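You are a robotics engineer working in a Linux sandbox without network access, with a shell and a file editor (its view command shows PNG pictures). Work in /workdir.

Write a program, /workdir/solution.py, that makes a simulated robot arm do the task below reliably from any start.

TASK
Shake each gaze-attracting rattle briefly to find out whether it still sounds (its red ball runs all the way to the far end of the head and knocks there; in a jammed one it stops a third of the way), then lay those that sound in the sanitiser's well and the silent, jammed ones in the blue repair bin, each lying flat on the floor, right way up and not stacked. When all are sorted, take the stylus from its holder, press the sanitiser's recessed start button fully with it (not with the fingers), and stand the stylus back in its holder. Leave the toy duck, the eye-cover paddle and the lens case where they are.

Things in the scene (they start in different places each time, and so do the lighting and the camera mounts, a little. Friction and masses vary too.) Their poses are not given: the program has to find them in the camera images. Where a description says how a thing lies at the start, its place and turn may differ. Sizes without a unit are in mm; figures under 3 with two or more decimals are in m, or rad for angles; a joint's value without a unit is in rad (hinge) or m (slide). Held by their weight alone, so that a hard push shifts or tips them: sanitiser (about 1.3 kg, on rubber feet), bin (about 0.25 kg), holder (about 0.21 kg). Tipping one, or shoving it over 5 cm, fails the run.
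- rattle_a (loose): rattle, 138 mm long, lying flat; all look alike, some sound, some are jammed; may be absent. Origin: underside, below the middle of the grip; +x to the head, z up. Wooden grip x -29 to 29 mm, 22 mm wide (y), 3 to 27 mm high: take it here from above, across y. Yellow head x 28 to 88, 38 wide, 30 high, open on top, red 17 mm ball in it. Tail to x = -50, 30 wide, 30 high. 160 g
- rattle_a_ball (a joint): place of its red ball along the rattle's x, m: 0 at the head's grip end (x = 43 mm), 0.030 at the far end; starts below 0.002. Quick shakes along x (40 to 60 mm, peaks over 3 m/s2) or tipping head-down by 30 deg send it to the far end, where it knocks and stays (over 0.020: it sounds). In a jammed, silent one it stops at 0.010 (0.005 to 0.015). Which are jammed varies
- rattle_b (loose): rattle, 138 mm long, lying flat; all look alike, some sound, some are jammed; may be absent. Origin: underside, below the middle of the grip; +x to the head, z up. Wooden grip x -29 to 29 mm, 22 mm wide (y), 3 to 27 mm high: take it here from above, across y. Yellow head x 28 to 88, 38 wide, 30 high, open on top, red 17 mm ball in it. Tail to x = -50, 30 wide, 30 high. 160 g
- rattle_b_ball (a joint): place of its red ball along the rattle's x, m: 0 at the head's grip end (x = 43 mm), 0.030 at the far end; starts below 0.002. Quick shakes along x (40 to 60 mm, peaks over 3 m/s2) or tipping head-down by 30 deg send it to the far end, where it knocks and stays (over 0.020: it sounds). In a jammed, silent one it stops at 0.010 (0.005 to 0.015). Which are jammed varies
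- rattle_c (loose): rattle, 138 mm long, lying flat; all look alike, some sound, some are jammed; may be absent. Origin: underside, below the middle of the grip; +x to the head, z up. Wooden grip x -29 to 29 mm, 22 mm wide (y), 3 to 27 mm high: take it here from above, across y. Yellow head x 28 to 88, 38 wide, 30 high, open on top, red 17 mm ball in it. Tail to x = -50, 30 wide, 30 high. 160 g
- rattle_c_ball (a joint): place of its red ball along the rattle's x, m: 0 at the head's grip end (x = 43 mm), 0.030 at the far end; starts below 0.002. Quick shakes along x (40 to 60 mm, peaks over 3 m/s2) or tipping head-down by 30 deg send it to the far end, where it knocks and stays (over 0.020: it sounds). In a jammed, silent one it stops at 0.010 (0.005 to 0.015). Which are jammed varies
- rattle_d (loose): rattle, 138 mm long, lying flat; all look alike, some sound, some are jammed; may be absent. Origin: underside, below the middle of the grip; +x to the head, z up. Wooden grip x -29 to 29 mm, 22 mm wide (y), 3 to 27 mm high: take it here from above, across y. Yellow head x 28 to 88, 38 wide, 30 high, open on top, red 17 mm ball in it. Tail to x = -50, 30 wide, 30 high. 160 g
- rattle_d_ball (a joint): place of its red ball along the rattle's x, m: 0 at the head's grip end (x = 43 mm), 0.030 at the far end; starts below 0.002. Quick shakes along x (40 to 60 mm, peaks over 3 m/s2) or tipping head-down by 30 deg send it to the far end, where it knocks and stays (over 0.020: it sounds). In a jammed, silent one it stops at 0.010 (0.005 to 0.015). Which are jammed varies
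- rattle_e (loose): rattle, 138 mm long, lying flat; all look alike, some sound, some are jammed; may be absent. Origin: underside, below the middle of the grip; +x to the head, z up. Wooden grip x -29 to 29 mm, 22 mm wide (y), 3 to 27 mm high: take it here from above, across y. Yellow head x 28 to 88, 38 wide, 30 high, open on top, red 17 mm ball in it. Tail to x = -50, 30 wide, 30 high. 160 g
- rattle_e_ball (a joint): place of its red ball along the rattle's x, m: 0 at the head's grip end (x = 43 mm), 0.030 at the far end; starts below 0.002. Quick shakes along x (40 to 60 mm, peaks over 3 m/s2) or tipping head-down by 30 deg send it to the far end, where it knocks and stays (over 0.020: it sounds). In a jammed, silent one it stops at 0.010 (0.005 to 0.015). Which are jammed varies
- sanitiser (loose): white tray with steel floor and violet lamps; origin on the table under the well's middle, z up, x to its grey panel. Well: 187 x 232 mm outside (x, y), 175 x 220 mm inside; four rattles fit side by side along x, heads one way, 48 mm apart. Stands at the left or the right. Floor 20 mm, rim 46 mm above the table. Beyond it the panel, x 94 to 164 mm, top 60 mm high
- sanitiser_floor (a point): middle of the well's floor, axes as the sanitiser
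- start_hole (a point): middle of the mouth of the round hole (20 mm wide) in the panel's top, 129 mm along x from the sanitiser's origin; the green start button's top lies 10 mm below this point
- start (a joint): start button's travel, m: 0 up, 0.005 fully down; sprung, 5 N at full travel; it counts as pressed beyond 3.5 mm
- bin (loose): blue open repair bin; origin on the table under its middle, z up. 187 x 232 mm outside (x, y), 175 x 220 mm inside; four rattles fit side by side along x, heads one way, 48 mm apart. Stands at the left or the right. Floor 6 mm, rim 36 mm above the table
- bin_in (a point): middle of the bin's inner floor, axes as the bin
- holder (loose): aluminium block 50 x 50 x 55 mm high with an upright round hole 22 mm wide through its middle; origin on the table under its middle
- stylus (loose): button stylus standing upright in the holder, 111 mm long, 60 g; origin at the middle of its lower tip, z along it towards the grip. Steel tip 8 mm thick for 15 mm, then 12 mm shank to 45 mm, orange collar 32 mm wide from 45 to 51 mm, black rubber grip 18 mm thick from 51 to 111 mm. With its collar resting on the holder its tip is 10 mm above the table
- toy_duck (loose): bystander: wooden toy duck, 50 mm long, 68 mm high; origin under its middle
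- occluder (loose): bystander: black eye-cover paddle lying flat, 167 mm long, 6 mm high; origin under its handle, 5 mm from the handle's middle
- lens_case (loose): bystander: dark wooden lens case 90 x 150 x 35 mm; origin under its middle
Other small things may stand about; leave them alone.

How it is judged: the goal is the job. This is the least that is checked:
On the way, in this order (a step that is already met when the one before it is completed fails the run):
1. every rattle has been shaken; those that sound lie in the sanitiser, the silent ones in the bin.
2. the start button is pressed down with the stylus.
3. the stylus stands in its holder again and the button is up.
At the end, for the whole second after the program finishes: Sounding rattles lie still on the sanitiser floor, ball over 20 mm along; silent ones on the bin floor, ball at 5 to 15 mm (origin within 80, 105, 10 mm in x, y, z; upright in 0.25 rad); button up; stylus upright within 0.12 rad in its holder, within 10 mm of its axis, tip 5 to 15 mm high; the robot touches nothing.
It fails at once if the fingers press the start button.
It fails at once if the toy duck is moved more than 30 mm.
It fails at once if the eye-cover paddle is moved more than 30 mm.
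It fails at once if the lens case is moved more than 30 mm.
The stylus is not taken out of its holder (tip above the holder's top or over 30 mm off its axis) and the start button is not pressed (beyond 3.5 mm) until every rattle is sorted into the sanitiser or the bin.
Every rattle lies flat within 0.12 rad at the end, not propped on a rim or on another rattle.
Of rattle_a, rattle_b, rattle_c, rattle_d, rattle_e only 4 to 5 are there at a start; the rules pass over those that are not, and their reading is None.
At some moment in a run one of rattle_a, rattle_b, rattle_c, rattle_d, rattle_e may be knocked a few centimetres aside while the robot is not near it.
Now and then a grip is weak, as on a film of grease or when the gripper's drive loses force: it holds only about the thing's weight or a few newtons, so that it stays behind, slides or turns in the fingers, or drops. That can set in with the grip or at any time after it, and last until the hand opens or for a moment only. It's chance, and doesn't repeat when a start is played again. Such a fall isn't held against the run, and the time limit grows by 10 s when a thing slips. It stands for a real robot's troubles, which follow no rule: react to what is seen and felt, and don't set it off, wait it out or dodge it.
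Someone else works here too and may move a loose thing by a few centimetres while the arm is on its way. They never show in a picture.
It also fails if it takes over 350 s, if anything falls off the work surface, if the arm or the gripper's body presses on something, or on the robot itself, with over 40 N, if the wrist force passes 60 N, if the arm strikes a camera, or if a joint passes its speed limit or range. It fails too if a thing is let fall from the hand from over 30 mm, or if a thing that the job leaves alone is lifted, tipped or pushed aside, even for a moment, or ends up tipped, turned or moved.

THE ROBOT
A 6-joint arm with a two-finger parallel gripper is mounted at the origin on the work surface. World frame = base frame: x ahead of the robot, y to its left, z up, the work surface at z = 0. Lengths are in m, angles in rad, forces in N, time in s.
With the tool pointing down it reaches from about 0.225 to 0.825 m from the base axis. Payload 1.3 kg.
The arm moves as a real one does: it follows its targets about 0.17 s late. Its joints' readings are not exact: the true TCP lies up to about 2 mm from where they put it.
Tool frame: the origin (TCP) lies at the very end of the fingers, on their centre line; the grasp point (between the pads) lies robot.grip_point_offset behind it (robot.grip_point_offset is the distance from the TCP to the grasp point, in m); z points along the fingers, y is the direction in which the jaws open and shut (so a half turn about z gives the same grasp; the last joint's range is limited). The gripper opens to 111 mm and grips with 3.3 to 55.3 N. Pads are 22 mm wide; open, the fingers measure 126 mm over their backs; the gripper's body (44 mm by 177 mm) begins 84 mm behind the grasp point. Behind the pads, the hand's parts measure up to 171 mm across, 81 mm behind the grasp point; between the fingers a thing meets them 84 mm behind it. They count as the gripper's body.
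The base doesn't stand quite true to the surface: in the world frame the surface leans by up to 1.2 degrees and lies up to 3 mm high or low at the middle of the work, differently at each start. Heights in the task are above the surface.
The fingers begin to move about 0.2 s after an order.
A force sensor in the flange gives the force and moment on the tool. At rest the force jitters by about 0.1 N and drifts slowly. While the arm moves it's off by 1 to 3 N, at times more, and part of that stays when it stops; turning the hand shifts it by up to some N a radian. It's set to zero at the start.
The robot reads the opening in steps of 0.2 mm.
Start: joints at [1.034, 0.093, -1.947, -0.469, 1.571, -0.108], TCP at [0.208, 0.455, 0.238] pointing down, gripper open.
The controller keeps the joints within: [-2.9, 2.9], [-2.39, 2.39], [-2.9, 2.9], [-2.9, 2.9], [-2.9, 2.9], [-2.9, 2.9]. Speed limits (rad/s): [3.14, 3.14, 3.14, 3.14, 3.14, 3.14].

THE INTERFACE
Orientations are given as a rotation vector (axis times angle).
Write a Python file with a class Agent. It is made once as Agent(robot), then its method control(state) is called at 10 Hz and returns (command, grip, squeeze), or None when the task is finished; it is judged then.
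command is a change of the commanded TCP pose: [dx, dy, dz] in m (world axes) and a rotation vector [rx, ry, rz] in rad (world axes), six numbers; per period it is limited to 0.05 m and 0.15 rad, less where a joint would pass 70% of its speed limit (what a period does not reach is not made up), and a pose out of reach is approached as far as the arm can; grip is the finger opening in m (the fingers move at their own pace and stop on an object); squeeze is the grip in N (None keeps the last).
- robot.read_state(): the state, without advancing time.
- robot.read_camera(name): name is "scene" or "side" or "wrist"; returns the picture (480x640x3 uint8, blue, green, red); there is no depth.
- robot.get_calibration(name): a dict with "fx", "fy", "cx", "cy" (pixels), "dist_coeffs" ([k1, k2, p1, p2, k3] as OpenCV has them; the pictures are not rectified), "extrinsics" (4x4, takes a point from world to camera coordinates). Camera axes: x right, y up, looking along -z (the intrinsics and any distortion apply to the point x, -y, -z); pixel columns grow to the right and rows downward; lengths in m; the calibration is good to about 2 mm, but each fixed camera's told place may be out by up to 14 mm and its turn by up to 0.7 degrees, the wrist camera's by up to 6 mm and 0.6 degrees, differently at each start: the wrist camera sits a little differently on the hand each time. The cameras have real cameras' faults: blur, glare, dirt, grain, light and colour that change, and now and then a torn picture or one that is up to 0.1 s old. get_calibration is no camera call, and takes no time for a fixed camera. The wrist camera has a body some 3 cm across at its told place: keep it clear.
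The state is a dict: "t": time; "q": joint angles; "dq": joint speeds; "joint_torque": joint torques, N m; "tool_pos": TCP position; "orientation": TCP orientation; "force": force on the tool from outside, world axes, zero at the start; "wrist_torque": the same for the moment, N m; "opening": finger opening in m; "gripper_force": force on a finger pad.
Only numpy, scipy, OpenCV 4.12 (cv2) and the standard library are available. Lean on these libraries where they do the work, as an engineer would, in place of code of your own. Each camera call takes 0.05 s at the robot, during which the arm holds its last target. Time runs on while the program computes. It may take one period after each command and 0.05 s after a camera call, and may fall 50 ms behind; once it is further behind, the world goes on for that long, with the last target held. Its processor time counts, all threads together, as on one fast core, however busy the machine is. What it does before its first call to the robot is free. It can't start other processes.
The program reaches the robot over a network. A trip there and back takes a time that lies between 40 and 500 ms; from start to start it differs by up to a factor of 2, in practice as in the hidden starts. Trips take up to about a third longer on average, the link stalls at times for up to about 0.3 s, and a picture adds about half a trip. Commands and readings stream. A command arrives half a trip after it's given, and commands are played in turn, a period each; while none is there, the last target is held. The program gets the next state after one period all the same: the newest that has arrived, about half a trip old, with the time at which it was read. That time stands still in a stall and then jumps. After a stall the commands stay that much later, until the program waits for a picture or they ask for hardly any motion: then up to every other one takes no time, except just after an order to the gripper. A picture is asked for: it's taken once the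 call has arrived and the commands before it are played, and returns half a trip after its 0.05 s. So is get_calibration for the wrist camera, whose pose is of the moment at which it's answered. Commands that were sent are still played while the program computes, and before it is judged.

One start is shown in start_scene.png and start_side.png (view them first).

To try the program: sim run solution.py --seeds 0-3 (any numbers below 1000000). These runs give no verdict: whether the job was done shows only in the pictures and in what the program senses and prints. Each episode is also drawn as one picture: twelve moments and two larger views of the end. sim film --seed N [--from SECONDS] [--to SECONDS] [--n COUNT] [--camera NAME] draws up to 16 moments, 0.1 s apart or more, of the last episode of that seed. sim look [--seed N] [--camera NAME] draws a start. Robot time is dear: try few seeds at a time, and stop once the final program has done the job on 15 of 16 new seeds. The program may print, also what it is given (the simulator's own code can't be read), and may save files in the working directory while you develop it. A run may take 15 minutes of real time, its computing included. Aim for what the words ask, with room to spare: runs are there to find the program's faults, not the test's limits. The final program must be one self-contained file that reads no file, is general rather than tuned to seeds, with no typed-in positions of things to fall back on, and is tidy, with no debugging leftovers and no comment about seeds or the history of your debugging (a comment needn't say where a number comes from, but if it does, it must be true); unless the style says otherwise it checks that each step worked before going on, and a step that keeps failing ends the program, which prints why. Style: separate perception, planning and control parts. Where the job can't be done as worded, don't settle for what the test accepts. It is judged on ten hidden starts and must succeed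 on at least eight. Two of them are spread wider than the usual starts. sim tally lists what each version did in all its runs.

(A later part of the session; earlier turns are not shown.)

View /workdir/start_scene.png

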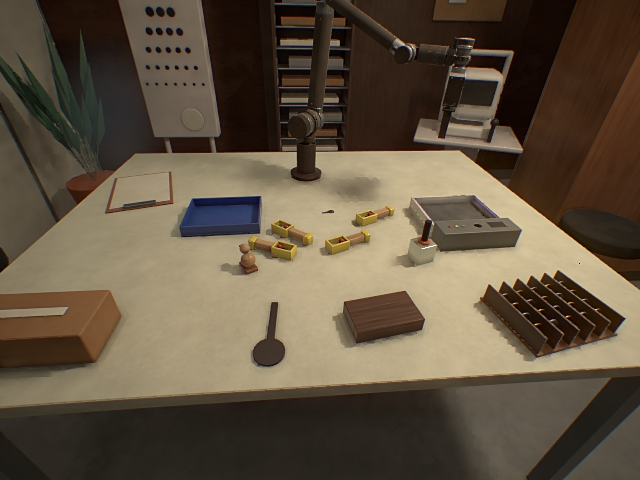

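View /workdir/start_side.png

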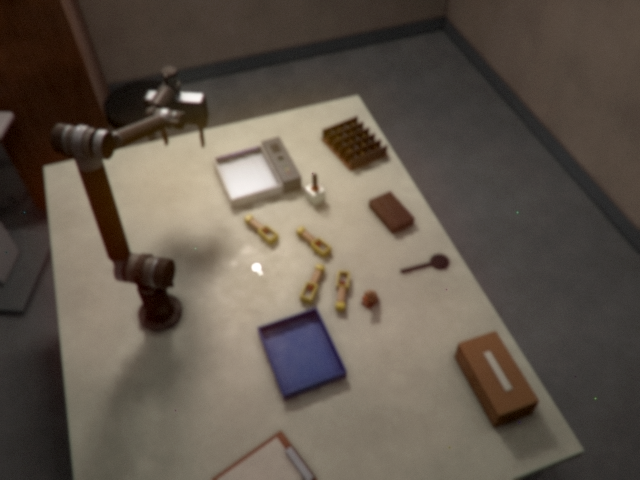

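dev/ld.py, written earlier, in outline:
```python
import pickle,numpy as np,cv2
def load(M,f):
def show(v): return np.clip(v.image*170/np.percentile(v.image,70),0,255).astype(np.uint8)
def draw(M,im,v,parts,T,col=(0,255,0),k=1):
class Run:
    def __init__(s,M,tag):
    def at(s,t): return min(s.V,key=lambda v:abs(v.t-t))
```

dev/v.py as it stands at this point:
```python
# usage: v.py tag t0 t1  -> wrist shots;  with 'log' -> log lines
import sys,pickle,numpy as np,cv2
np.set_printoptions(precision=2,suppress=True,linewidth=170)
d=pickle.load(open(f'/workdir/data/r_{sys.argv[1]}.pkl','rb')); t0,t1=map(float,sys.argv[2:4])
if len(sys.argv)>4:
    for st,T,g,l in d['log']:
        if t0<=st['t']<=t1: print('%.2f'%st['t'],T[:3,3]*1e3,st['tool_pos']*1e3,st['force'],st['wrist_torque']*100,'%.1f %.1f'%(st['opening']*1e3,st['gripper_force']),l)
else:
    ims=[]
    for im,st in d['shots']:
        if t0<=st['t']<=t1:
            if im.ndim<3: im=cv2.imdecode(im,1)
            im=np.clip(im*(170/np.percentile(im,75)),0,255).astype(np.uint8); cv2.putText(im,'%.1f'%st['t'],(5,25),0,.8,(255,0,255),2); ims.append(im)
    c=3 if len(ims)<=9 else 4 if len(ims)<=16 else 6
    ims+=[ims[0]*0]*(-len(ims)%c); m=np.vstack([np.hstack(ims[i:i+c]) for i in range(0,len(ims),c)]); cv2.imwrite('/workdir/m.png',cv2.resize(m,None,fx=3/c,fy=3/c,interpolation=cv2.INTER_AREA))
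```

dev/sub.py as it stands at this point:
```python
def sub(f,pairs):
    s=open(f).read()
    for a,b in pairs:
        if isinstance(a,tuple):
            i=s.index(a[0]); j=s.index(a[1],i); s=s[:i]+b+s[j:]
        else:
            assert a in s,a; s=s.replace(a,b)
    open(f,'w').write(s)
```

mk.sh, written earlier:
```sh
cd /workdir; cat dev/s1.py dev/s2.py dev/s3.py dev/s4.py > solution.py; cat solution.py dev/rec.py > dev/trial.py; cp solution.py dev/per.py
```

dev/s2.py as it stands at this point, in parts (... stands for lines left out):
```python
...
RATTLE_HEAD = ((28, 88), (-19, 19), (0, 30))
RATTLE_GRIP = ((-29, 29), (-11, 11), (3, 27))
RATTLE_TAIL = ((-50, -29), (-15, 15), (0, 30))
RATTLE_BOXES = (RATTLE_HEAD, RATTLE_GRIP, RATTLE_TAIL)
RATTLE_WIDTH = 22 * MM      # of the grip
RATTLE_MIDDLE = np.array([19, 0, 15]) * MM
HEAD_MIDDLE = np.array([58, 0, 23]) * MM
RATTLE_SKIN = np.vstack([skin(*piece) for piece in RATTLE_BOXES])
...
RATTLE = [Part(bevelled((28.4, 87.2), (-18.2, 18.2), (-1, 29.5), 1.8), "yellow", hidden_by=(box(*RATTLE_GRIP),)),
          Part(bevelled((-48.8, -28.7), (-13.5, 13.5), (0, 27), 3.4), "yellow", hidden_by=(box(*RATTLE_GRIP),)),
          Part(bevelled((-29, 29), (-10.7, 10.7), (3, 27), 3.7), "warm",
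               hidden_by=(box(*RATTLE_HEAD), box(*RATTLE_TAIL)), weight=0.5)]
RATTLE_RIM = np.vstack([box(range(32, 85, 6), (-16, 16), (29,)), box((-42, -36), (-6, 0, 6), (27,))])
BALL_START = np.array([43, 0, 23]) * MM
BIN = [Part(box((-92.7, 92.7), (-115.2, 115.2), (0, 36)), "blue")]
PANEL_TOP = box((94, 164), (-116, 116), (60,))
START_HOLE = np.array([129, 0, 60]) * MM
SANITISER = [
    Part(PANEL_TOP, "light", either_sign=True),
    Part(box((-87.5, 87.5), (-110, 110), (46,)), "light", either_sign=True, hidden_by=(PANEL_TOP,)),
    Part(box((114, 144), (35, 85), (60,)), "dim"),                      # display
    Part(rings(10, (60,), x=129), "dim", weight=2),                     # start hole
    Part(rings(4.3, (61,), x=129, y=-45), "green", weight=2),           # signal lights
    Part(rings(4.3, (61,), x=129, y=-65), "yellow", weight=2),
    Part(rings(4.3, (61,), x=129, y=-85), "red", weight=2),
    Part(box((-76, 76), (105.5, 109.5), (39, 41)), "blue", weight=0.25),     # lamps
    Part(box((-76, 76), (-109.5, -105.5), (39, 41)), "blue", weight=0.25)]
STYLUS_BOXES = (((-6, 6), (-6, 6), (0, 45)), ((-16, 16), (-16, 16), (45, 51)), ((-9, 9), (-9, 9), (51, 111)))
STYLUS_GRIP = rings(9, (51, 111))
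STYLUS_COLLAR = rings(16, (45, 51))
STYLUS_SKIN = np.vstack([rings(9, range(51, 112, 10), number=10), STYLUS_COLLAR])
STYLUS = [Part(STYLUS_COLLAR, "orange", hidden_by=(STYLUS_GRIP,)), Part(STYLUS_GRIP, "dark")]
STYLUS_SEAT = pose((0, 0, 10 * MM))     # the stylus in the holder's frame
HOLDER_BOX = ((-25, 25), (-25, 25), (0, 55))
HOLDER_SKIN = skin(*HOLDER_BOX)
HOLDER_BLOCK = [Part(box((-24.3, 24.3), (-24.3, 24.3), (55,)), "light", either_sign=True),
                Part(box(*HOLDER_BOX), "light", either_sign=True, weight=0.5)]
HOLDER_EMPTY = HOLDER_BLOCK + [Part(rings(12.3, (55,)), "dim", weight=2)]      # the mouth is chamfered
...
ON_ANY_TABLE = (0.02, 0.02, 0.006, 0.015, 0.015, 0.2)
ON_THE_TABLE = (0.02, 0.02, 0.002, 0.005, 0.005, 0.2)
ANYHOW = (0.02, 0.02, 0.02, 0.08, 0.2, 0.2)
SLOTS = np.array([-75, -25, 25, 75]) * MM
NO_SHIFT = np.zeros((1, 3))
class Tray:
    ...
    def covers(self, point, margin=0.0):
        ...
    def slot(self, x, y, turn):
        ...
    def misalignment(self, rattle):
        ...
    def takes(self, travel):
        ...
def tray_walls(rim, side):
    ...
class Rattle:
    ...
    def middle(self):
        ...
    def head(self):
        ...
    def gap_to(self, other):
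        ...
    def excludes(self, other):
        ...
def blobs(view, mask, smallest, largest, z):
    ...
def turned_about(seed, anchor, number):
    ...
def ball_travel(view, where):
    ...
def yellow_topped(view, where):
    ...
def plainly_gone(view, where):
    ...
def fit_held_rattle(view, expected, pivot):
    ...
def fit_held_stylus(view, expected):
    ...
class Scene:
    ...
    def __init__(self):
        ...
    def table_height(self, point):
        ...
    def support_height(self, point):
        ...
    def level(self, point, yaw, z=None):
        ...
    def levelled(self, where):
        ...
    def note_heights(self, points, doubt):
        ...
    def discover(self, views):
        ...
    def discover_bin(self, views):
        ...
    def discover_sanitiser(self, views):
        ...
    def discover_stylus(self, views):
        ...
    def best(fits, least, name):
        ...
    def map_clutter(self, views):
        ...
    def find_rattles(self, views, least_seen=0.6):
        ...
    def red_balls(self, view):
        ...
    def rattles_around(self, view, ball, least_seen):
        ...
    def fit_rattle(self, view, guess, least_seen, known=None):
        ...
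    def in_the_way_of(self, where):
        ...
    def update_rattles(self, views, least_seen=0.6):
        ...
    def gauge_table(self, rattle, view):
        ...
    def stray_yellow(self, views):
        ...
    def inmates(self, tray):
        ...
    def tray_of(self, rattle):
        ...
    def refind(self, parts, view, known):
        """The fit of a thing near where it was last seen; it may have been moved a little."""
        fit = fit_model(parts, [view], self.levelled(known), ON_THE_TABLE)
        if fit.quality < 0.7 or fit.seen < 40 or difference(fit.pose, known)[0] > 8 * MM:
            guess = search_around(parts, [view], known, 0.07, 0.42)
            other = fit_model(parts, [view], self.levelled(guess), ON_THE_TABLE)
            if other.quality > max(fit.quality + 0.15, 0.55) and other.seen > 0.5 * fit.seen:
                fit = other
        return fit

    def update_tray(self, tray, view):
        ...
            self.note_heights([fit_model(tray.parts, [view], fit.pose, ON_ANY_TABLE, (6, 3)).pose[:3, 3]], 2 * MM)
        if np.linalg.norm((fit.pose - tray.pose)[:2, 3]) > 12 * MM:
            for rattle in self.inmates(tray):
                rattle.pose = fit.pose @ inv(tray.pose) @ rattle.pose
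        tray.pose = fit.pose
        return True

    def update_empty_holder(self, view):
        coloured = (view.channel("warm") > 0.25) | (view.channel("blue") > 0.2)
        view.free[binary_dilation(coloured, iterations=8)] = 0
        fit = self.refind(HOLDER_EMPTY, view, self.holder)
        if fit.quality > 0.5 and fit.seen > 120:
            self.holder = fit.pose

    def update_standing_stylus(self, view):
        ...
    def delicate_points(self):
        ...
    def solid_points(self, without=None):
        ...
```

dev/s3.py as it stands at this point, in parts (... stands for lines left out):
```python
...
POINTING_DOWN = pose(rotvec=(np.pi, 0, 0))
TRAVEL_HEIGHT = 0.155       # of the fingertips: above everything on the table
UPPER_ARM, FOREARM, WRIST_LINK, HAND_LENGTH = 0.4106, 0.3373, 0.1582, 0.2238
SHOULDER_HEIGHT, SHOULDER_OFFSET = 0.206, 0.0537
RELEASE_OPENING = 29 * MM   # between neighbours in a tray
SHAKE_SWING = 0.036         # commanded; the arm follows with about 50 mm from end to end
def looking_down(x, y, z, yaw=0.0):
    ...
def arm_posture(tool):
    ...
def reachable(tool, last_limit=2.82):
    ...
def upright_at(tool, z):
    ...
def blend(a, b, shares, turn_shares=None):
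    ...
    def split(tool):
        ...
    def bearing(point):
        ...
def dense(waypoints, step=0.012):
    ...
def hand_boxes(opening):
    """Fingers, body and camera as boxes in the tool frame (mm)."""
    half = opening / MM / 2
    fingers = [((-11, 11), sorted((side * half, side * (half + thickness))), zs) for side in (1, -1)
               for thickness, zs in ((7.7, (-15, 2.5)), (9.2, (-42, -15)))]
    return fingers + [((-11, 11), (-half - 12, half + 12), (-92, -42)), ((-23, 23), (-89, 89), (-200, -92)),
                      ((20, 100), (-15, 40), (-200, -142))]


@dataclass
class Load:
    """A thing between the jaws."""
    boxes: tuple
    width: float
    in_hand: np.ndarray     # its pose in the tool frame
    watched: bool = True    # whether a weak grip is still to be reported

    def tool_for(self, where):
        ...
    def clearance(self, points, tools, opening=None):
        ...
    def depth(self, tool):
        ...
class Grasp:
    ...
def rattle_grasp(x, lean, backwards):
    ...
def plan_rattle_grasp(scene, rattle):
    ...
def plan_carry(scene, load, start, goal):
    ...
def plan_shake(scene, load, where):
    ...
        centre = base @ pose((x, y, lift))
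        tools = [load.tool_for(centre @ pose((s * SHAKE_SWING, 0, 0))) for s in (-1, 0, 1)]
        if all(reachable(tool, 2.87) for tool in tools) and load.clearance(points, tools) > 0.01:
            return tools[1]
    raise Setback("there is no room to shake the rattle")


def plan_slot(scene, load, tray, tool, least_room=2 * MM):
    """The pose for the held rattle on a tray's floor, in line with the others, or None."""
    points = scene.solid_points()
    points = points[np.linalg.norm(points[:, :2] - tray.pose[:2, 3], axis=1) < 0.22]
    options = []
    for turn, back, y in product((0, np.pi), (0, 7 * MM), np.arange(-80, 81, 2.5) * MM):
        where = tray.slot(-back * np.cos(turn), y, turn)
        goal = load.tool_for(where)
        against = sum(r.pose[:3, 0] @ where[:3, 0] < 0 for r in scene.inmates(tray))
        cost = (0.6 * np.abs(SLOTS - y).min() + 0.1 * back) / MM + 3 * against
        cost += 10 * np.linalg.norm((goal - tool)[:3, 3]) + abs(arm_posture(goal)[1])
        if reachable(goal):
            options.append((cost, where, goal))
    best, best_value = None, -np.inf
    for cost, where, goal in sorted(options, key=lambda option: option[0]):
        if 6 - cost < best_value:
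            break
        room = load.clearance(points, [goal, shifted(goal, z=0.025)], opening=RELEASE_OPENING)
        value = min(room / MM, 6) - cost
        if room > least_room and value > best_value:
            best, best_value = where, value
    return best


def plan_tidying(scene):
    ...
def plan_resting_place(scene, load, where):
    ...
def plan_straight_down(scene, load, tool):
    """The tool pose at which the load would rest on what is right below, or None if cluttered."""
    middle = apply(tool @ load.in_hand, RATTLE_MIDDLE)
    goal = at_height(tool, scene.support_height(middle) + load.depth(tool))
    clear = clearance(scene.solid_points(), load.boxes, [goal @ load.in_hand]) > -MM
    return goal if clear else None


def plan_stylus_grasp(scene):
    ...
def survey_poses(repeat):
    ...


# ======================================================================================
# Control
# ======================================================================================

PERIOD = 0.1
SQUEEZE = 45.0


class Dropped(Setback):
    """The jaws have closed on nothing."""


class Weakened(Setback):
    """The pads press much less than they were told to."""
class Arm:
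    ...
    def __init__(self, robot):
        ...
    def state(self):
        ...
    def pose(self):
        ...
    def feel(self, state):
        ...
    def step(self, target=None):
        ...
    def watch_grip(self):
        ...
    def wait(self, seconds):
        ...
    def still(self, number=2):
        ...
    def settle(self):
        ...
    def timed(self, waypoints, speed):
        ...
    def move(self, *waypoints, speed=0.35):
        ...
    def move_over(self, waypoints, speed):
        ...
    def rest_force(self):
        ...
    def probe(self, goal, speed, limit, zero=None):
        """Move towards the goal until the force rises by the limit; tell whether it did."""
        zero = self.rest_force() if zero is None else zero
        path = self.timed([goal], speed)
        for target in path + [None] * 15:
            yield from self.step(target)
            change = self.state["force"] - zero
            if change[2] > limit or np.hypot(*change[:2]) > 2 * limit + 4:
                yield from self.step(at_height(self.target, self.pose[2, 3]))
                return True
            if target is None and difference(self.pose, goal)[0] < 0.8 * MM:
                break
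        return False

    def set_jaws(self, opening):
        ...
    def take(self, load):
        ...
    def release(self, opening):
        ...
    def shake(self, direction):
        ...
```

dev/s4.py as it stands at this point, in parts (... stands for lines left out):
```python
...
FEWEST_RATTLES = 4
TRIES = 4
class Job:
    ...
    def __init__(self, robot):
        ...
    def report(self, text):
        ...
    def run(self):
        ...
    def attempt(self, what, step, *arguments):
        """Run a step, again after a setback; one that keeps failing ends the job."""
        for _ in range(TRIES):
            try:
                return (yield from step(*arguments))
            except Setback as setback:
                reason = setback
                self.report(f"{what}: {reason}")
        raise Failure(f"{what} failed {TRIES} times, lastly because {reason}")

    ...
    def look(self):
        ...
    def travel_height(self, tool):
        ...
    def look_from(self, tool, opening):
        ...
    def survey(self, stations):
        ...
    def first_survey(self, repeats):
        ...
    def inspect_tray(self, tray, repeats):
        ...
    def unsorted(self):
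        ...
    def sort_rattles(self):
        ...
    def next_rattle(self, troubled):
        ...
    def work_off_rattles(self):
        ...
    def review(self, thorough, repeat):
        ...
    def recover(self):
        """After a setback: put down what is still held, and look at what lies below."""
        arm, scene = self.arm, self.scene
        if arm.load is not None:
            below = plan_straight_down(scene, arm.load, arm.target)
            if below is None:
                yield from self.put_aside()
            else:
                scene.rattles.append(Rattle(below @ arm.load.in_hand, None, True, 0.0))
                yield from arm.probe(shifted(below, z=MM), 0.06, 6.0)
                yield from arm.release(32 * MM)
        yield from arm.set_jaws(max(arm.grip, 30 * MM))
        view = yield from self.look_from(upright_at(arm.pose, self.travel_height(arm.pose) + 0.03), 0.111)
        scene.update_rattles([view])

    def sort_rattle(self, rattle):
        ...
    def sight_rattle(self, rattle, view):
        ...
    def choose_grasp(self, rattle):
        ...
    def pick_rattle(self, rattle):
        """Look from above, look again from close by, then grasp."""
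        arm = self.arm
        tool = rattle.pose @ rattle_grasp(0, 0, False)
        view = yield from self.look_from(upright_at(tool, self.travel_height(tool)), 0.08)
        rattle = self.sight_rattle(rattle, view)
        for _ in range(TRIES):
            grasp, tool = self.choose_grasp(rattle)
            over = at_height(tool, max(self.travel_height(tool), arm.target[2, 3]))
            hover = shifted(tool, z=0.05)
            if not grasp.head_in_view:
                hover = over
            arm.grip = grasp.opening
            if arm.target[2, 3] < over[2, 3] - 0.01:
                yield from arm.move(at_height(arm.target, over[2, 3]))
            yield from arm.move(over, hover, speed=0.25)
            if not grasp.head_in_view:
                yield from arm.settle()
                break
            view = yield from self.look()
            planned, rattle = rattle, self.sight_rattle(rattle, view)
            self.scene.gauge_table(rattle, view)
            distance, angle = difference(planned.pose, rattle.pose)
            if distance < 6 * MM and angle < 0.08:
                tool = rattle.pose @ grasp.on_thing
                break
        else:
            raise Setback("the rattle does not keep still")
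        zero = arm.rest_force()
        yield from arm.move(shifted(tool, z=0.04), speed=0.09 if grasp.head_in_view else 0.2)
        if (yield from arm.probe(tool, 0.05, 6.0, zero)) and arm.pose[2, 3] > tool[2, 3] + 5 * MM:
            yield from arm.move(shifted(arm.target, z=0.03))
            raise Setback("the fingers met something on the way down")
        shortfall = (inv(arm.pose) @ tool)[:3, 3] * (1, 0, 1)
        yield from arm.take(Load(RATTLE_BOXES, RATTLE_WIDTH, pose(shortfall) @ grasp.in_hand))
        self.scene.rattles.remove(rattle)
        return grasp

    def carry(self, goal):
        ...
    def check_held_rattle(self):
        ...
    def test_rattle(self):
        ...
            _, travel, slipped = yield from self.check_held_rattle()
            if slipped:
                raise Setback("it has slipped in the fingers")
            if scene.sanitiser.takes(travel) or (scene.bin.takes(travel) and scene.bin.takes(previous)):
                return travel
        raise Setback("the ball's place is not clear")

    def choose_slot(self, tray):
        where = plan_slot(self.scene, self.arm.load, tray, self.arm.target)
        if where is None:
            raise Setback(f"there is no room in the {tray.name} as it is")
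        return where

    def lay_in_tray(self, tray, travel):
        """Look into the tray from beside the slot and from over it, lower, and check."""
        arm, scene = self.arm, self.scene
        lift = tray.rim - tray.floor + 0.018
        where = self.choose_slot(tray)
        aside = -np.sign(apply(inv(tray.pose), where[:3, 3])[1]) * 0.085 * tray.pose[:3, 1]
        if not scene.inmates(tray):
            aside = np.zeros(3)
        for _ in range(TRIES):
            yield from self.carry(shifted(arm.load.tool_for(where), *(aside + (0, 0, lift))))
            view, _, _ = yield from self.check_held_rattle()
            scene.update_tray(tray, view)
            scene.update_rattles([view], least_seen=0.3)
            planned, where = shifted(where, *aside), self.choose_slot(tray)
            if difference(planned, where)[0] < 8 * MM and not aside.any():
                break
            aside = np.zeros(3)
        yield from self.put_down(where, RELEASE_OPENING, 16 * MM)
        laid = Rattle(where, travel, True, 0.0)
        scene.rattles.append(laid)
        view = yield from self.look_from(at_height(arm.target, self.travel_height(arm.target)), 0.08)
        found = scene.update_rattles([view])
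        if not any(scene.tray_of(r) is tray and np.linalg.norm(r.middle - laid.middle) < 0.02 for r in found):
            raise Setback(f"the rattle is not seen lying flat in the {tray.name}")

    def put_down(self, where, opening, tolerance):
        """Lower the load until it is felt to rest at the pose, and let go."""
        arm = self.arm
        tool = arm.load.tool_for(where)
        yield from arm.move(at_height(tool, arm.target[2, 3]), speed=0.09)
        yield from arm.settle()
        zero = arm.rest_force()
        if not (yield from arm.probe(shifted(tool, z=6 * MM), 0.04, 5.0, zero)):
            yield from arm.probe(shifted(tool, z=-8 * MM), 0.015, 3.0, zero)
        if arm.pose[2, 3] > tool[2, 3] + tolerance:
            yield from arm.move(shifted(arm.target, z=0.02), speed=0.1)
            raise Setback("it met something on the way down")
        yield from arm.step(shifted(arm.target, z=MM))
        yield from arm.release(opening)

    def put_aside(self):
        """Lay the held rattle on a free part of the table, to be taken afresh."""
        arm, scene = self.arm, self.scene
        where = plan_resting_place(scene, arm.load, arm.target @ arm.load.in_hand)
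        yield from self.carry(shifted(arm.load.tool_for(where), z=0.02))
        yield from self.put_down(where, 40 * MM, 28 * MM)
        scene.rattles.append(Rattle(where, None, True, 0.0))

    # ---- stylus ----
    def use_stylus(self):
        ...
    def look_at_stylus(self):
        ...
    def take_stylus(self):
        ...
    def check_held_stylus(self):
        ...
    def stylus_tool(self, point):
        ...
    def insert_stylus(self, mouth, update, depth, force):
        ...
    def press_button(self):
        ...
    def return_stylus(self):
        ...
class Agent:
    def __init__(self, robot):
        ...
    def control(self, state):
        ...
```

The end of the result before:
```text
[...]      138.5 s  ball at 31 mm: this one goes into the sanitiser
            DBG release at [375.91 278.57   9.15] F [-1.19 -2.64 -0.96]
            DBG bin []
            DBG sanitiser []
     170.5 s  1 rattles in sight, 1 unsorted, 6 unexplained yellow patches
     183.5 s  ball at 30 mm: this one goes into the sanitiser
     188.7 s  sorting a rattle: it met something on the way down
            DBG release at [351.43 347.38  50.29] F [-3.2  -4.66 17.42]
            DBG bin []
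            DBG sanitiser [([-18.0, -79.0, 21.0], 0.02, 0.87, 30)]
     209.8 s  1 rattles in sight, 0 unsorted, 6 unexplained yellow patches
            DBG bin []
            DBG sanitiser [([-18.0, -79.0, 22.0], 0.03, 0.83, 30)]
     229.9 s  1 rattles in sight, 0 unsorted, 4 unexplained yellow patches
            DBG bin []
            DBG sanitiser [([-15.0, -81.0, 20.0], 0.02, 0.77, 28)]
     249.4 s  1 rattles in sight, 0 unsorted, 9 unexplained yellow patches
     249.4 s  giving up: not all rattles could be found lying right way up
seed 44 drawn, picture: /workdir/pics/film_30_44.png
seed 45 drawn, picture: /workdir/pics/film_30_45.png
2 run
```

```bash
cd /workdir; cat > dev/b11.py <<'E'
import sys,time; sys.path.insert(0,'dev')
import per as M; from per import *; from ld import *
np.set_printoptions(precision=1)
ims=[]
for tag,ts in (('97719',(50.5,74.5)),('78323',(28,52,94.5))):
    r=Run(M,tag); sc=Scene(); sc.discover(r.V[:6]); print([round(v.t,1) for v in r.V[6:20]])
    for t in ts:
        v=r.at(t); tr=min(sc.trays,key=lambda x:difference(x.pose,v.tool)[0]); E=v.tool@inv(rattle_grasp(.012,0,False))
        for p in RATTLE_BOXES: v.cover(apply(E,box(*p)))
        true=tr.pose; wrong=true@(pose((.02,-.03,0),(0,0,.1)) if tr.name!='bin' else pose((-.025,.03,0),(0,0,-.12)))
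        a=fit_model(tr.parts,[v],sc.levelled(true),ON_THE_TABLE); b=fit_model(tr.parts,[v],sc.levelled(wrong),ON_THE_TABLE); c=sc.refind(tr.parts,v,wrong)
        g=search_around(tr.parts,[v],wrong,.07,.42)
        print(v.t,tr.name,[('%.2f'%f.quality,f.seen,(inv(true)@f.pose)[:3,3]*1e3,round(yaw_of(inv(true)@f.pose),2)) for f in (a,b,c)],(inv(true)@g)[:3,3]*1e3)
        im=show(v); draw(M,im,v,tr.parts,a.pose); draw(M,im,v,tr.parts,c.pose,(0,0,255)); ims.append(im)
sheet(ims)
E
python3 dev/b11.py; python3 dev/v.py 97719 51 59 log | cut -c1-120
```

View /workdir/m.png

```text
[20.1, 37.2, 38.9, 44.9, 47.7, 52.0, 58.6, 60.0, 61.4, 64.1, 65.9, 72.2, 75.0, 81.1]
52.0417 bin [('1.00', 40, array([ 0.3,  1.4, -1.8]), np.float64(0.01)), ('0.00', 76, array([-25. ,  30. ,   0.1]), np.float64(-0.12)), ('0.00', 76, array([-25. ,  30. ,   0.1]), np.float64(-0.12))] [ 3.7  3.5 -0. ]
74.9667 sanitiser [('0.95', 81, array([-0.8, -0.9,  1.2]), np.float64(0.01)), ('0.00', 284, array([ 20., -30.,   1.]), np.float64(0.1)), ('0.00', 284, array([ 20., -30.,   1.]), np.float64(0.1))] [ -6.9 -12.6   0. ]
[13.0, 17.2, 18.9, 25.4, 28.8, 34.6, 36.1, 37.5, 40.2, 42.6, 49.3, 53.4, 59.6, 63.0]
28.8333 sanitiser [('0.94', 104, array([-0.8, -2.6,  0.6]), np.float64(0.02)), ('0.08', 237, array([ 20.6, -28.1,  -0.6]), np.float64(0.03)), ('0.08', 237, array([ 20.6, -28.1,  -0.6]), np.float64(0.03))] [-0.7 -5.6  0. ]
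53.4333 sanitiser [('0.51', 84, array([-1.9, -4.7, -0.9]), np.float64(0.04)), ('0.11', 243, array([ 17.2, -29.5,  -0.2]), np.float64(0.02)), ('0.11', 243, array([ 17.2, -29.5,  -0.2]), np.float64(0.02))] [  0.  -30.6  -0. ]
95.7083 bin [('0.88', 40, array([-0.3,  1.3, -0.2]), np.float64(-0.0)), ('0.00', 77, array([-25. ,  30. ,  -0.1]), np.float64(-0.12)), ('0.00', 77, array([-25. ,  30. ,  -0.1]), np.float64(-0.12))] [-1.3  3.8  0. ]
51.08 [ 319.03 -177.14   55.83] [ 337.05 -151.01   58.27] [ 0.84 -3.7  -1.16] [-4.97  6.16 -6.43] 21.9 45.0 True
51.18 [ 319.03 -177.14   55.83] [ 331.01 -162.96   58.29] [ 0.69 -2.63 -2.19] [-2.55  4.63 -4.29] 21.9 45.0 True
51.27 [ 319.03 -177.14   55.83] [ 326.75 -170.78   58.27] [ 1.26 -2.46 -1.94] [-4.73  4.12 -5.66] 21.9 45.0 True
51.38 [ 319.03 -177.14   55.83] [ 322.86 -175.41   57.72] [ 1.01 -3.54 -1.85] [-4.44  5.44 -5.38] 21.9 45.0 True
51.48 [ 319.03 -177.14   55.83] [ 321.2  -176.77   57.39] [ 1.7  -2.52 -2.17] [-2.99  4.82 -8.18] 21.9 45.0 True
51.58 [ 319.03 -177.14   55.83] [ 320.39 -177.21   57.2 ] [ 1.63 -2.44 -2.33] [-2.29  4.35 -6.37] 21.9 45.0 True
51.67 [ 319.03 -177.14   55.83] [ 320.02 -177.36   57.1 ] [ 1.17 -2.5  -2.3 ] [-1.73  3.73 -5.67] 21.9 45.0 True
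51.77 [ 319.03 -177.14   55.83] [ 319.8  -177.45   57.05] [ 1.69 -2.36 -2.34] [-2.38  3.24 -5.15] 21.9 45.0 True
52.33 [ 319.03 -177.14   55.83] [ 319.34 -177.27   56.16] [ 0.95 -2.69 -2.27] [-0.88  3.53 -4.89] 21.9 45.0 True
52.42 [ 319.03 -177.14   55.83] [ 319.29 -177.25   56.02] [ 0.4  -2.86 -2.33] [-1.53  3.67 -4.27] 21.9 45.0 True
52.53 [ 319.03 -177.14   55.83] [ 319.28 -177.25   55.96] [ 0.68 -2.78 -1.8 ] [-1.77  3.05 -4.07] 21.9 45.0 True
52.63 [ 319.03 -177.14   55.83] [ 319.28 -177.26   55.94] [ 0.67 -3.05 -2.  ] [-1.79  3.2  -4.58] 21.9 45.0 True
52.73 [ 319.03 -177.14   55.83] [ 319.27 -177.26   55.92] [ 0.64 -2.67 -1.95] [-1.94  3.55 -4.  ] 21.9 45.0 True
52.83 [ 319.03 -177.14   54.55] [ 319.25 -177.26   55.91] [ 0.76 -2.96 -2.2 ] [-3.25  3.39 -3.53] 21.9 45.0 True
52.93 [ 319.03 -177.14   52.01] [ 319.24 -177.25   55.91] [ 0.63 -3.   -2.48] [-1.57  3.68 -3.83] 21.9 45.0 True
53.03 [ 319.03 -177.14   48.19] [ 319.29 -177.29   55.92] [ 0.28 -2.85 -2.07] [-1.77  5.31 -3.64] 21.9 45.0 True
53.13 [ 319.03 -177.14   44.37] [ 319.47 -177.44   55.22] [ 1.01 -2.92 -1.84] [-3.28  3.05 -4.19] 21.9 45.0 True
53.23 [ 319.03 -177.14   40.55] [ 319.2  -177.24   53.34] [ 0.37 -4.08 -1.78] [-1.95  4.96 -4.12] 21.9 45.0 True
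53.33 [ 319.03 -177.14   36.73] [ 319.23 -177.27   50.41] [ 0.95 -3.03 -1.32] [-1.25  3.14 -5.19] 21.9 45.0 True
53.43 [ 319.03 -177.14   32.92] [ 319.21 -177.25   46.52] [ 1.35 -2.99 -1.64] [-1.93  3.73 -4.93] 21.9 45.0 True
53.53 [ 319.03 -177.14   29.1 ] [ 319.22 -177.27   42.77] [ 1.41 -3.19 -1.66] [-1.45  2.85 -4.65] 21.9 45.0 True
53.62 [ 319.03 -177.14   25.28] [ 319.53 -177.48   39.78] [-0.08 -2.49  2.73] [10.59 18.56 -4.78] 21.9 45.0 True
53.73 [ 319.03 -177.14   39.74] [ 322.59 -179.77   39.74] [-8.5   2.42 29.73] [137.65 216.19  -3.21] 21.9 45.0 True
53.83 [ 319.03 -177.14   41.08] [ 326.03 -181.82   39.66] [-8.86  3.3  32.77] [147.43 213.36  -6.95] 21.9 45.0 True
53.93 [ 319.03 -177.14   43.74] [ 327.55 -182.42   39.68] [-6.1   1.82 29.03] [120.11 157.64 -11.5 ] 21.9 45.0 True
53.96 [ 319.03 -177.14   47.74] [ 327.53 -182.41   39.68] [-4.35  1.28 28.83] [ 92.5  123.47 -13.53] 21.9 45.0 True
53.96 [ 319.03 -177.14   51.74] [ 327.53 -182.41   39.68] [-4.35  1.28 28.83] [ 92.5  123.47 -13.53] 21.9 45.0 True
54.23 [ 319.03 -177.14   55.74] [ 322.18 -175.11   39.76] [ 2.61 -3.66  2.66] [ -5.05 -63.89 -11.58] 21.9 45.0 True
54.33 [ 319.03 -177.14   58.41] [ 320.89 -175.03   40.15] [ 2.48 -3.47  2.47] [ -0.65 -66.83  -5.3 ] 21.9 45.0 True
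54.43 [ 319.03 -177.14   59.74] [ 317.88 -174.99   41.21] [ 1.45 -2.65 -0.73] [ -3.43 -28.82  -4.86] 21.9 45.0 True
54.53 [ 319.03 -177.14   57.93] [ 314.89 -175.36   43.29] [ 1.07 -2.28 -3.34] [-0.62  7.6  -5.04] 21.9 44.9 True
54.62 [ 319.03 -177.14   54.31] [ 315.21 -177.72   47.98] [ 1.07 -3.2  -2.72] [-7.16  5.21 -5.01] 21.9 44.9 True
54.73 [ 319.03 -177.14   48.88] [ 317.33 -177.08   53.02] [ 0.65 -3.02 -2.85] [-4.54  2.18 -3.73] 21.9 44.9 True
54.83 [ 319.03 -177.14   43.44] [ 317.96 -177.36   56.3 ] [ 0.3  -2.61 -2.38] [-3.02  2.98 -4.38] 21.9 44.9 True
54.93 [ 319.03 -177.14   38.01] [ 318.17 -178.     58.38] [ 1.26 -2.4  -2.18] [-3.03  3.09 -5.14] 21.9 44.9 True
55.02 [ 319.03 -177.14   32.57] [ 318.3  -177.56   58.27] [ 1.57 -2.48 -2.52] [ 0.28  5.15 -6.4 ] 21.9 44.9 True
55.13 [ 319.03 -177.14   27.14] [ 320.6  -179.12   57.79] [ 1.17 -3.27 -1.06] [-2.4   2.83 -3.76] 21.9 44.9 True
55.23 [ 319.03 -177.14   21.71] [ 321.9  -179.98   53.62] [ 0.7  -3.72 -0.97] [-3.31  0.7  -3.6 ] 21.9 44.9 True
55.33 [ 319.03 -177.14   16.27] [ 320.93 -179.09   47.15] [-0.22 -2.74 -2.35] [-1.19  5.71 -2.57] 21.9 44.9 True
55.42 [ 319.03 -177.14   12.65] [ 320.33 -178.55   41.47] [ 1.34 -2.37 -1.84] [-0.45  3.07 -6.21] 21.9 44.9 True
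55.53 [ 319.03 -177.14   39.46] [ 324.91 -179.84   39.46] [-6.11 -0.41 20.85] [77.65 96.63 -0.21] 21.9 45.0 True
55.63 [ 319.03 -177.14   39.46] [ 328.38 -182.02   39.6 ] [-7.73  2.99 29.98] [136.71 180.67  -1.22] 21.9 45.0 False
55.73 [ 319.03 -177.14   39.46] [ 331.49 -182.93   39.55] [-10.72   3.84  39.6 ] [158.8  205.84 -13.68] 21.9 45.1 False
55.83 [ 319.03 -177.14   39.46] [ 336.87 -184.66   39.03] [-8.97  4.8  48.18] [161.03 146.08 -14.79] 21.9 45.1 False
55.92 [ 319.03 -177.14   39.46] [ 339.39 -185.72   39.03] [-5.06  1.61 39.09] [119.05  72.74 -28.54] 21.9 45.1 False
56.03 [ 319.03 -177.14   39.46] [ 333.66 -182.84   39.06] [ 3.18 -3.87  6.75] [  -6.23 -104.5   -12.5 ] 21.9 44.7 False
56.13 [ 319.03 -177.14   39.46] [ 325.68 -178.08   38.61] [ 3.27 -4.32 -1.03] [-8.37 -7.83 -4.22] 23.0 0.0 False
56.23 [ 319.03 -177.14   39.46] [ 320.42 -176.35   37.11] [ 2.47 -4.41  1.08] [ -8.74 -10.56  -5.72] 30.6 0.0 False
56.33 [ 319.03 -177.14   43.88] [ 318.73 -175.97   37.12] [ 0.96 -2.87 -0.91] [ 2.02  3.99 -5.53] 31.9 0.0 False
56.43 [ 319.03 -177.14   52.73] [ 318.29 -176.95   38.05] [ 0.59 -3.21 -1.24] [-1.07  5.03 -4.74] 31.9 0.0 False
56.53 [ 319.03 -177.14   65.99] [ 318.51 -177.11   38.67] [ 0.31 -2.76 -0.61] [-0.09  2.6  -3.64] 31.9 0.0 False
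56.62 [ 319.03 -177.14   83.68] [ 318.13 -177.04   39.28] [ 0.61 -3.02 -0.35] [-1.77  1.96 -3.78] 31.9 0.0 False
56.73 [ 319.03 -177.14  105.79] [ 317.14 -176.19   42.54] [ 0.77 -2.62 -0.45] [ 0.84  3.5  -4.75] 31.9 0.0 False
56.83 [ 319.03 -177.14  123.47] [ 317.35 -176.39   50.14] [ 0.16 -3.13 -1.44] [-2.26  2.62 -3.51] 31.9 0.0 False
56.92 [ 319.03 -177.14  136.74] [ 317.31 -176.4    60.51] [ 1.15 -3.21 -0.79] [-0.44  2.27 -4.81] 31.9 0.0 False
57.03 [ 319.03 -177.14  145.58] [ 317.41 -176.43   77.42] [ 0.46 -3.51 -1.72] [-2.35  2.55 -3.33] 31.9 0.0 False
57.13 [ 319.03 -177.14  150.  ] [ 317.91 -176.77   96.7 ] [ 0.21 -2.6  -0.96] [-2.91  1.49 -4.33] 31.9 0.0 False
57.23 [ 318.97 -176.9   156.  ] [ 317.96 -176.82  114.67] [ 0.38 -2.71 -1.96] [-5.04  3.16 -3.35] 31.9 0.0 False
57.33 [ 318.91 -176.67  162.  ] [ 317.76 -176.69  129.18] [ 0.76 -3.02 -0.08] [-3.58  2.52 -4.63] 31.9 0.0 False
57.43 [ 318.85 -176.44  167.99] [ 317.5  -176.53  139.53] [ 0.89 -3.8  -0.96] [-3.47  3.59 -5.23] 31.9 0.0 False
57.52 [ 318.79 -176.2   173.99] [ 317.   -176.15  145.57] [ 1.47 -3.28 -0.99] [-3.04  2.98 -6.71] 31.9 0.0 False
57.62 [ 318.73 -175.97  179.99] [ 316.7  -175.94  151.51] [ 0.56 -3.79 -0.66] [-3.18  3.24 -4.83] 32.6 0.0 False
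57.73 [ 318.73 -175.97  179.99] [ 316.55 -175.8   157.93] [ 0.68 -3.58 -0.38] [-2.71  2.55 -4.64] 45.5 0.0 False
57.83 [ 318.73 -175.97  179.99] [ 316.41 -175.68  163.85] [ 0.52 -2.97 -1.15] [-3.73  1.89 -4.39] 60.9 0.0 False
57.93 [ 318.73 -175.97  179.99] [ 316.26 -175.6   169.78] [ 1.09 -3.15 -1.71] [-3.83  2.3  -3.9 ] 76.7 0.0 False
58.03 [ 318.73 -175.97  179.99] [ 316.53 -175.93  175.29] [ 0.38 -2.46  0.01] [-2.74  1.01 -3.06] 92.8 0.0 False
58.13 [ 318.73 -175.97  179.99] [ 317.08 -176.28  177.98] [ 1.   -2.9  -1.14] [-5.42  2.22 -3.88] 107.3 0.0 False
58.23 [ 318.73 -175.97  179.99] [ 317.62 -176.17  178.9 ] [ 0.22 -3.28 -1.21] [-4.2   2.26 -4.62] 110.6 0.0 False
58.33 [ 316.45 -175.86  173.96] [ 318.1  -176.07  179.36] [ 0.46 -3.24 -1.37] [-3.65  2.08 -4.67] 111.1 0.0 False
58.88 [ 314.17 -175.75  167.94] [ 318.9  -176.    180.06] [ 0.65 -3.96 -1.43] [-4.42  2.25 -4.13] 111.1 0.0 False
58.98 [ 311.88 -175.64  161.92] [ 318.9  -176.    180.07] [ 0.82 -3.77 -1.13] [-3.79  2.06 -4.72] 111.1 0.0 False
```

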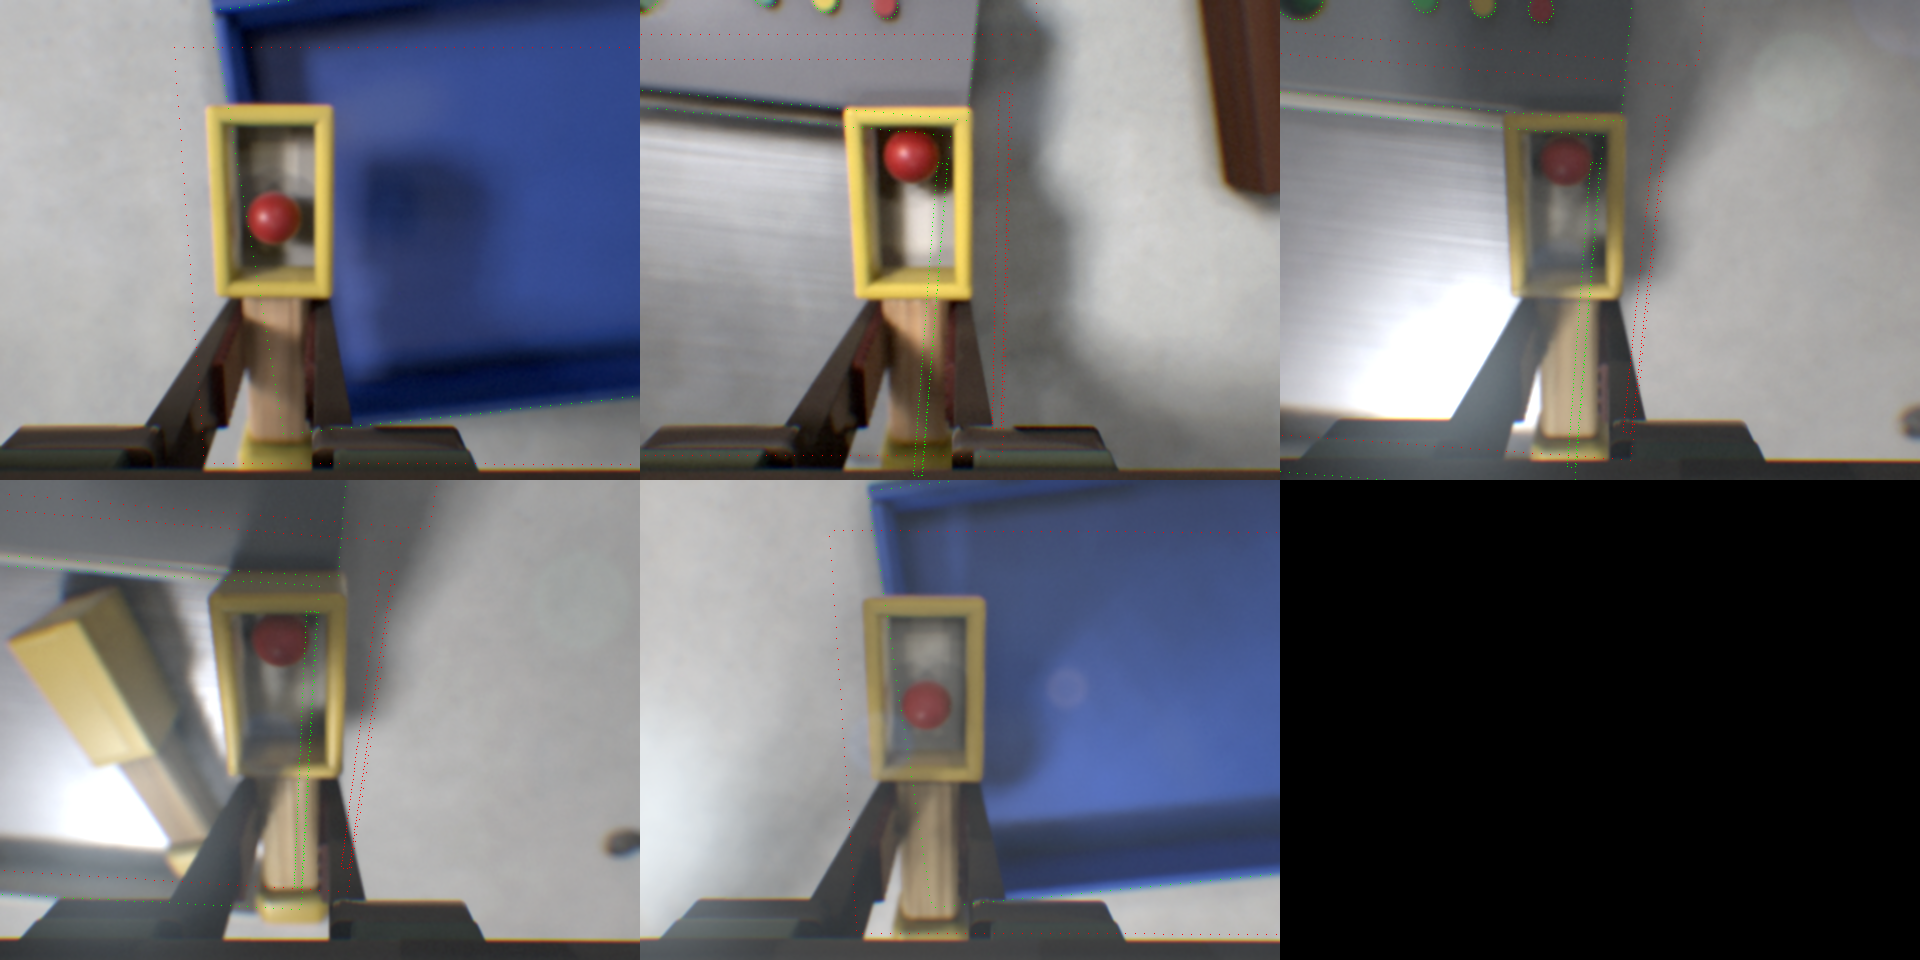

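```bash
cd /workdir; cat > dev/e5.py <<'E'
import sys,re; sys.path.insert(0,'dev')
from sub import sub
sub('dev/s2.py',[
("            if other.quality > max(fit.quality + 0.15, 0.55) and other.seen > 0.5 * fit.seen:","            enough = other.seen > 0.5 * fit.seen or fit.quality < 0.3\n            if enough and other.quality > max(fit.quality + 0.15, 0.55):"),
('''    def update_empty_holder(self, view):
''','''    def update_empty_holder(self, view):
        """Follow the holder if it shows clearly; tell whether it did."""
'''),
('''        if fit.quality > 0.5 and fit.seen > 120:
            self.holder = fit.pose
''','''        if fit.quality < 0.5 or fit.seen < 120:
            return False
        self.holder = fit.pose
        return True
'''),
])
sub('dev/s3.py',[
("    watched: bool = True    # whether a weak grip is still to be reported\n","    watched: bool = True    # whether a weak grip is still to be reported\n    blocked: bool = False   # whether it has met something below that the scene does not hold\n"),
("def plan_slot(scene, load, tray, tool, least_room=2 * MM):","def plan_slot(scene, load, tray, near, least_room=2 * MM):"),
("np.linalg.norm((goal - tool)[:3, 3])","np.linalg.norm((where - near)[:3, 3])"),
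("    return goal if clear else None","    return goal @ load.in_hand if clear and not load.blocked else None"),
("The tool pose at which the load would rest on what is right below, or None if cluttered.","The pose in which the load would rest on what is right below, or None if cluttered."),
("SQUEEZE = 45.0\n","SQUEEZE = 45.0\nPROBE_LEAD = 15 * MM    # of the target over the last reading: bounds the force whatever the delay\n"),
(("        path = self.timed([goal], speed)\n        for target","            change = self.state"),'''        path, idle = deque(self.timed([goal], speed)), 0
        while idle < 15:
            advance = path and difference(path[0], self.pose)[0] < PROBE_LEAD
            idle = 0 if advance else idle + 1
            yield from self.step(path.popleft() if advance else None)
'''),
("            if target is None and difference","            if not path and difference"),
])
sub('dev/s4.py',[
('''                scene.rattles.append(Rattle(below @ arm.load.in_hand, None, True, 0.0))
                yield from arm.probe(shifted(below, z=MM), 0.06, 6.0)
                yield from arm.release(32 * MM)
''','''                yield from self.put_down(below, RELEASE_OPENING, 28 * MM)
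'''),
(("    def choose_slot","        view = yield from self.look_from(at_height(arm.target, self.travel"),'''    def choose_slot(self, tray, near):
        where = plan_slot(self.scene, self.arm.load, tray, near)
        if where is None:
            raise Setback(f"there is no room in the {tray.name} as it is")
        return where

    def find_slot(self, tray):
        """Look into the tray from beside the slot, which the load would hide, then from over it."""
        arm, scene = self.arm, self.scene
        where = self.choose_slot(tray, arm.target)
        aside, extra_height = 0.085, 0.0
        for _ in range(TRIES + 2):
            inward = -np.sign(apply(inv(tray.pose), where[:3, 3])[1]) * tray.pose[:3, 1]
            offset = aside * inward + (0, 0, tray.rim - tray.floor + 0.018 + extra_height)
            yield from self.carry(shifted(arm.load.tool_for(where), *offset))
            view, _, _ = yield from self.check_held_rattle()
            if not scene.update_tray(tray, view):
                aside, extra_height = 0.075, extra_height + 0.03
                continue
            scene.update_rattles([view], least_seen=0.3)
            planned, where = where, self.choose_slot(tray, where)
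            if not aside and difference(planned, where)[0] < 8 * MM:
                return where
            aside = 0.0
        arm.load.blocked = True
        raise Setback(f"the {tray.name} is not seen clearly")

    def lay_in_tray(self, tray, travel):
        arm, scene = self.arm, self.scene
        where = yield from self.find_slot(tray)
        laid = yield from self.put_down(where, RELEASE_OPENING, 16 * MM, travel)
'''),
(("    def put_down","    def put_aside"),'''    def put_down(self, where, opening, tolerance, travel=None):
        """Lower the rattle until it is felt to rest at the pose, let go, and note it there."""
        arm = self.arm
        tool = arm.load.tool_for(where)
        yield from arm.move(at_height(tool, arm.target[2, 3]), speed=0.09)
        yield from arm.settle()
        zero = arm.rest_force()
        nearly = at_height(tool, min(tool[2, 3] + 6 * MM, arm.target[2, 3]))
        if not (yield from arm.probe(nearly, 0.04, 5.0, zero)):
            yield from arm.probe(shifted(tool, z=-8 * MM), 0.015, 3.0, zero)
        if arm.pose[2, 3] > tool[2, 3] + tolerance:
            arm.load.blocked = True
            yield from arm.move(shifted(arm.target, z=0.02), speed=0.1)
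            raise Setback("it met something on the way down")
        yield from arm.step(shifted(arm.target, z=MM))
        yield from arm.release(opening)
        self.scene.rattles.append(Rattle(where, travel, True, 0.0))
        return self.scene.rattles[-1]

'''),
("        scene.rattles.append(Rattle(where, None, True, 0.0))\n\n","\n"),
('''        for _ in range(TRIES):
            aim = mouth()
            yield from self.carry(self.stylus_tool(aim + (0, 0, 0.025)) @ pose((-0.04, 0, 0)))
            update((yield from self.check_held_stylus()))
            if np.linalg.norm(mouth() - aim) < 8 * MM:
                break
''','''        height = 0.025
        for _ in range(TRIES):
            aim = mouth()
            yield from self.carry(self.stylus_tool(aim + (0, 0, height)) @ pose((-0.04, 0, 0)))
            if not update((yield from self.check_held_stylus())):
                height += 0.02
            elif np.linalg.norm(mouth() - aim) < 8 * MM:
                break
'''),
])
E
python3 dev/e5.py; sh dev/mk.sh; cat dev/trial.py dev/inj2.py > dev/faults.py; sim run dev/faults.py --seeds 44,45 > out.txt; cut -c1-260 out.txt
```

```text
seed 44: ran (211.55 s, 13.28 s of it while the program computed)
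  peaks (forces smoothed over 0.04 s; joint_speed as a share of its limit): {'wrist_N': 18.53, 'joint_speed': 0.44}; upsets: ['rattle_e knocked at 61.7 s']
  printed:
    tag 97719
      13.6 s  found 4 rattles
       INJECT backwards
      27.2 s  turning a rattle round so that the camera can see into its head
            DBG release at [526.14 -31.96  -5.92] F [-4.59 -3.58 11.46]
      48.4 s  ball at 11 mm: this one goes into the bin
            DBG release at [ 328.17 -208.9     2.96] F [-2.57  0.2  11.08]
      76.4 s  ball at 11 mm: this one goes into the bin
            DBG release at [ 327.79 -256.18    5.15] F [-3.52  0.73 17.24]
      92.9 s  sorting a rattle: the rattle is not where it was
     105.2 s  ball at 30 mm: this one goes into the sanitiser
            DBG release at [419.7  267.62  10.48] F [-2.34 -3.71 10.03]
     133.8 s  ball at 30 mm: this one goes into the sanitiser
            DBG release at [416.05 318.75  11.04] F [-2.04 -3.6   9.48]
            DBG bin [([-14.0, 92.0, 8.0], -0.01, 0.83, 10), ([-18.0, 24.0, 8.0], -0.0, 1.0, 11)]
            DBG sanitiser [([-21.0, -22.0, 22.0], 0.01, 1.0, 31), ([-18.0, -75.0, 22.0], -0.02, 0.85, 30)]
     162.9 s  all 4 rattles are sorted
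            DBG release at [ 564.43 -239.22   10.29] F [ 0.51 -1.97 -0.31]
     172.3 s  using the stylus: the grip has weakened to 2 N
     192.7 s  start button pressed
            DBG release at [ 566.81 -238.65   10.19] F [ 1.7  -3.5   6.69]
     209.8 s  done
seed 45: ran (190.76 s, 8.8 s of it while the program computed)
  peaks (forces smoothed over 0.04 s; joint_speed as a share of its limit): {'wrist_N': 15.41, 'joint_speed': 0.44}; upsets: ['rattle_a knocked at 67.3 s']
  printed:
    tag 78323
      13.0 s  found 4 rattles
      25.2 s  ball at 30 mm: this one goes into the sanitiser
            DBG release at [348.61 309.48  20.77] F [-2.99 -4.7  13.62]
      50.8 s  ball at 31 mm: this one goes into the sanitiser
            DBG release at [348.06 358.81  21.36] F [-2.82 -4.72 10.63]
       INJECT backwards
      76.2 s  turning a rattle round so that the camera can see into its head
            DBG release at [ 659.93 -124.02   -1.83] F [-1.81  0.46  9.09]
      97.3 s  ball at 11 mm: this one goes into the bin
            DBG release at [ 353.45 -288.6     6.73] F [-2.23 -0.48 10.66]
     122.1 s  ball at 31 mm: this one goes into the sanitiser
            DBG release at [345.45 409.08  20.89] F [-2.96 -3.78  8.43]
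     139.9 s  sorting a rattle: the rattle is not where it was
            DBG bin [([-16.0, 77.0, 6.0], 0.01, 0.81, 8)]
            DBG sanitiser [([-19.0, -84.0, 21.0], 0.04, 0.89, 30), ([-18.0, 27.0, 22.0], -0.0, 0.97, 30), ([-21.0, -43.0, 22.0], 0.18, 1.0, 30)]
     150.5 s  all 4 rattles are sorted
     171.8 s  start button pressed
            DBG release at [680.79  51.     8.35] F [ 1.17 -1.99  8.67]
     189.0 s  done
seed 44 drawn, picture: /workdir/pics/film_32_44.png
seed 45 drawn, picture: /workdir/pics/film_32_45.png
2 run
```

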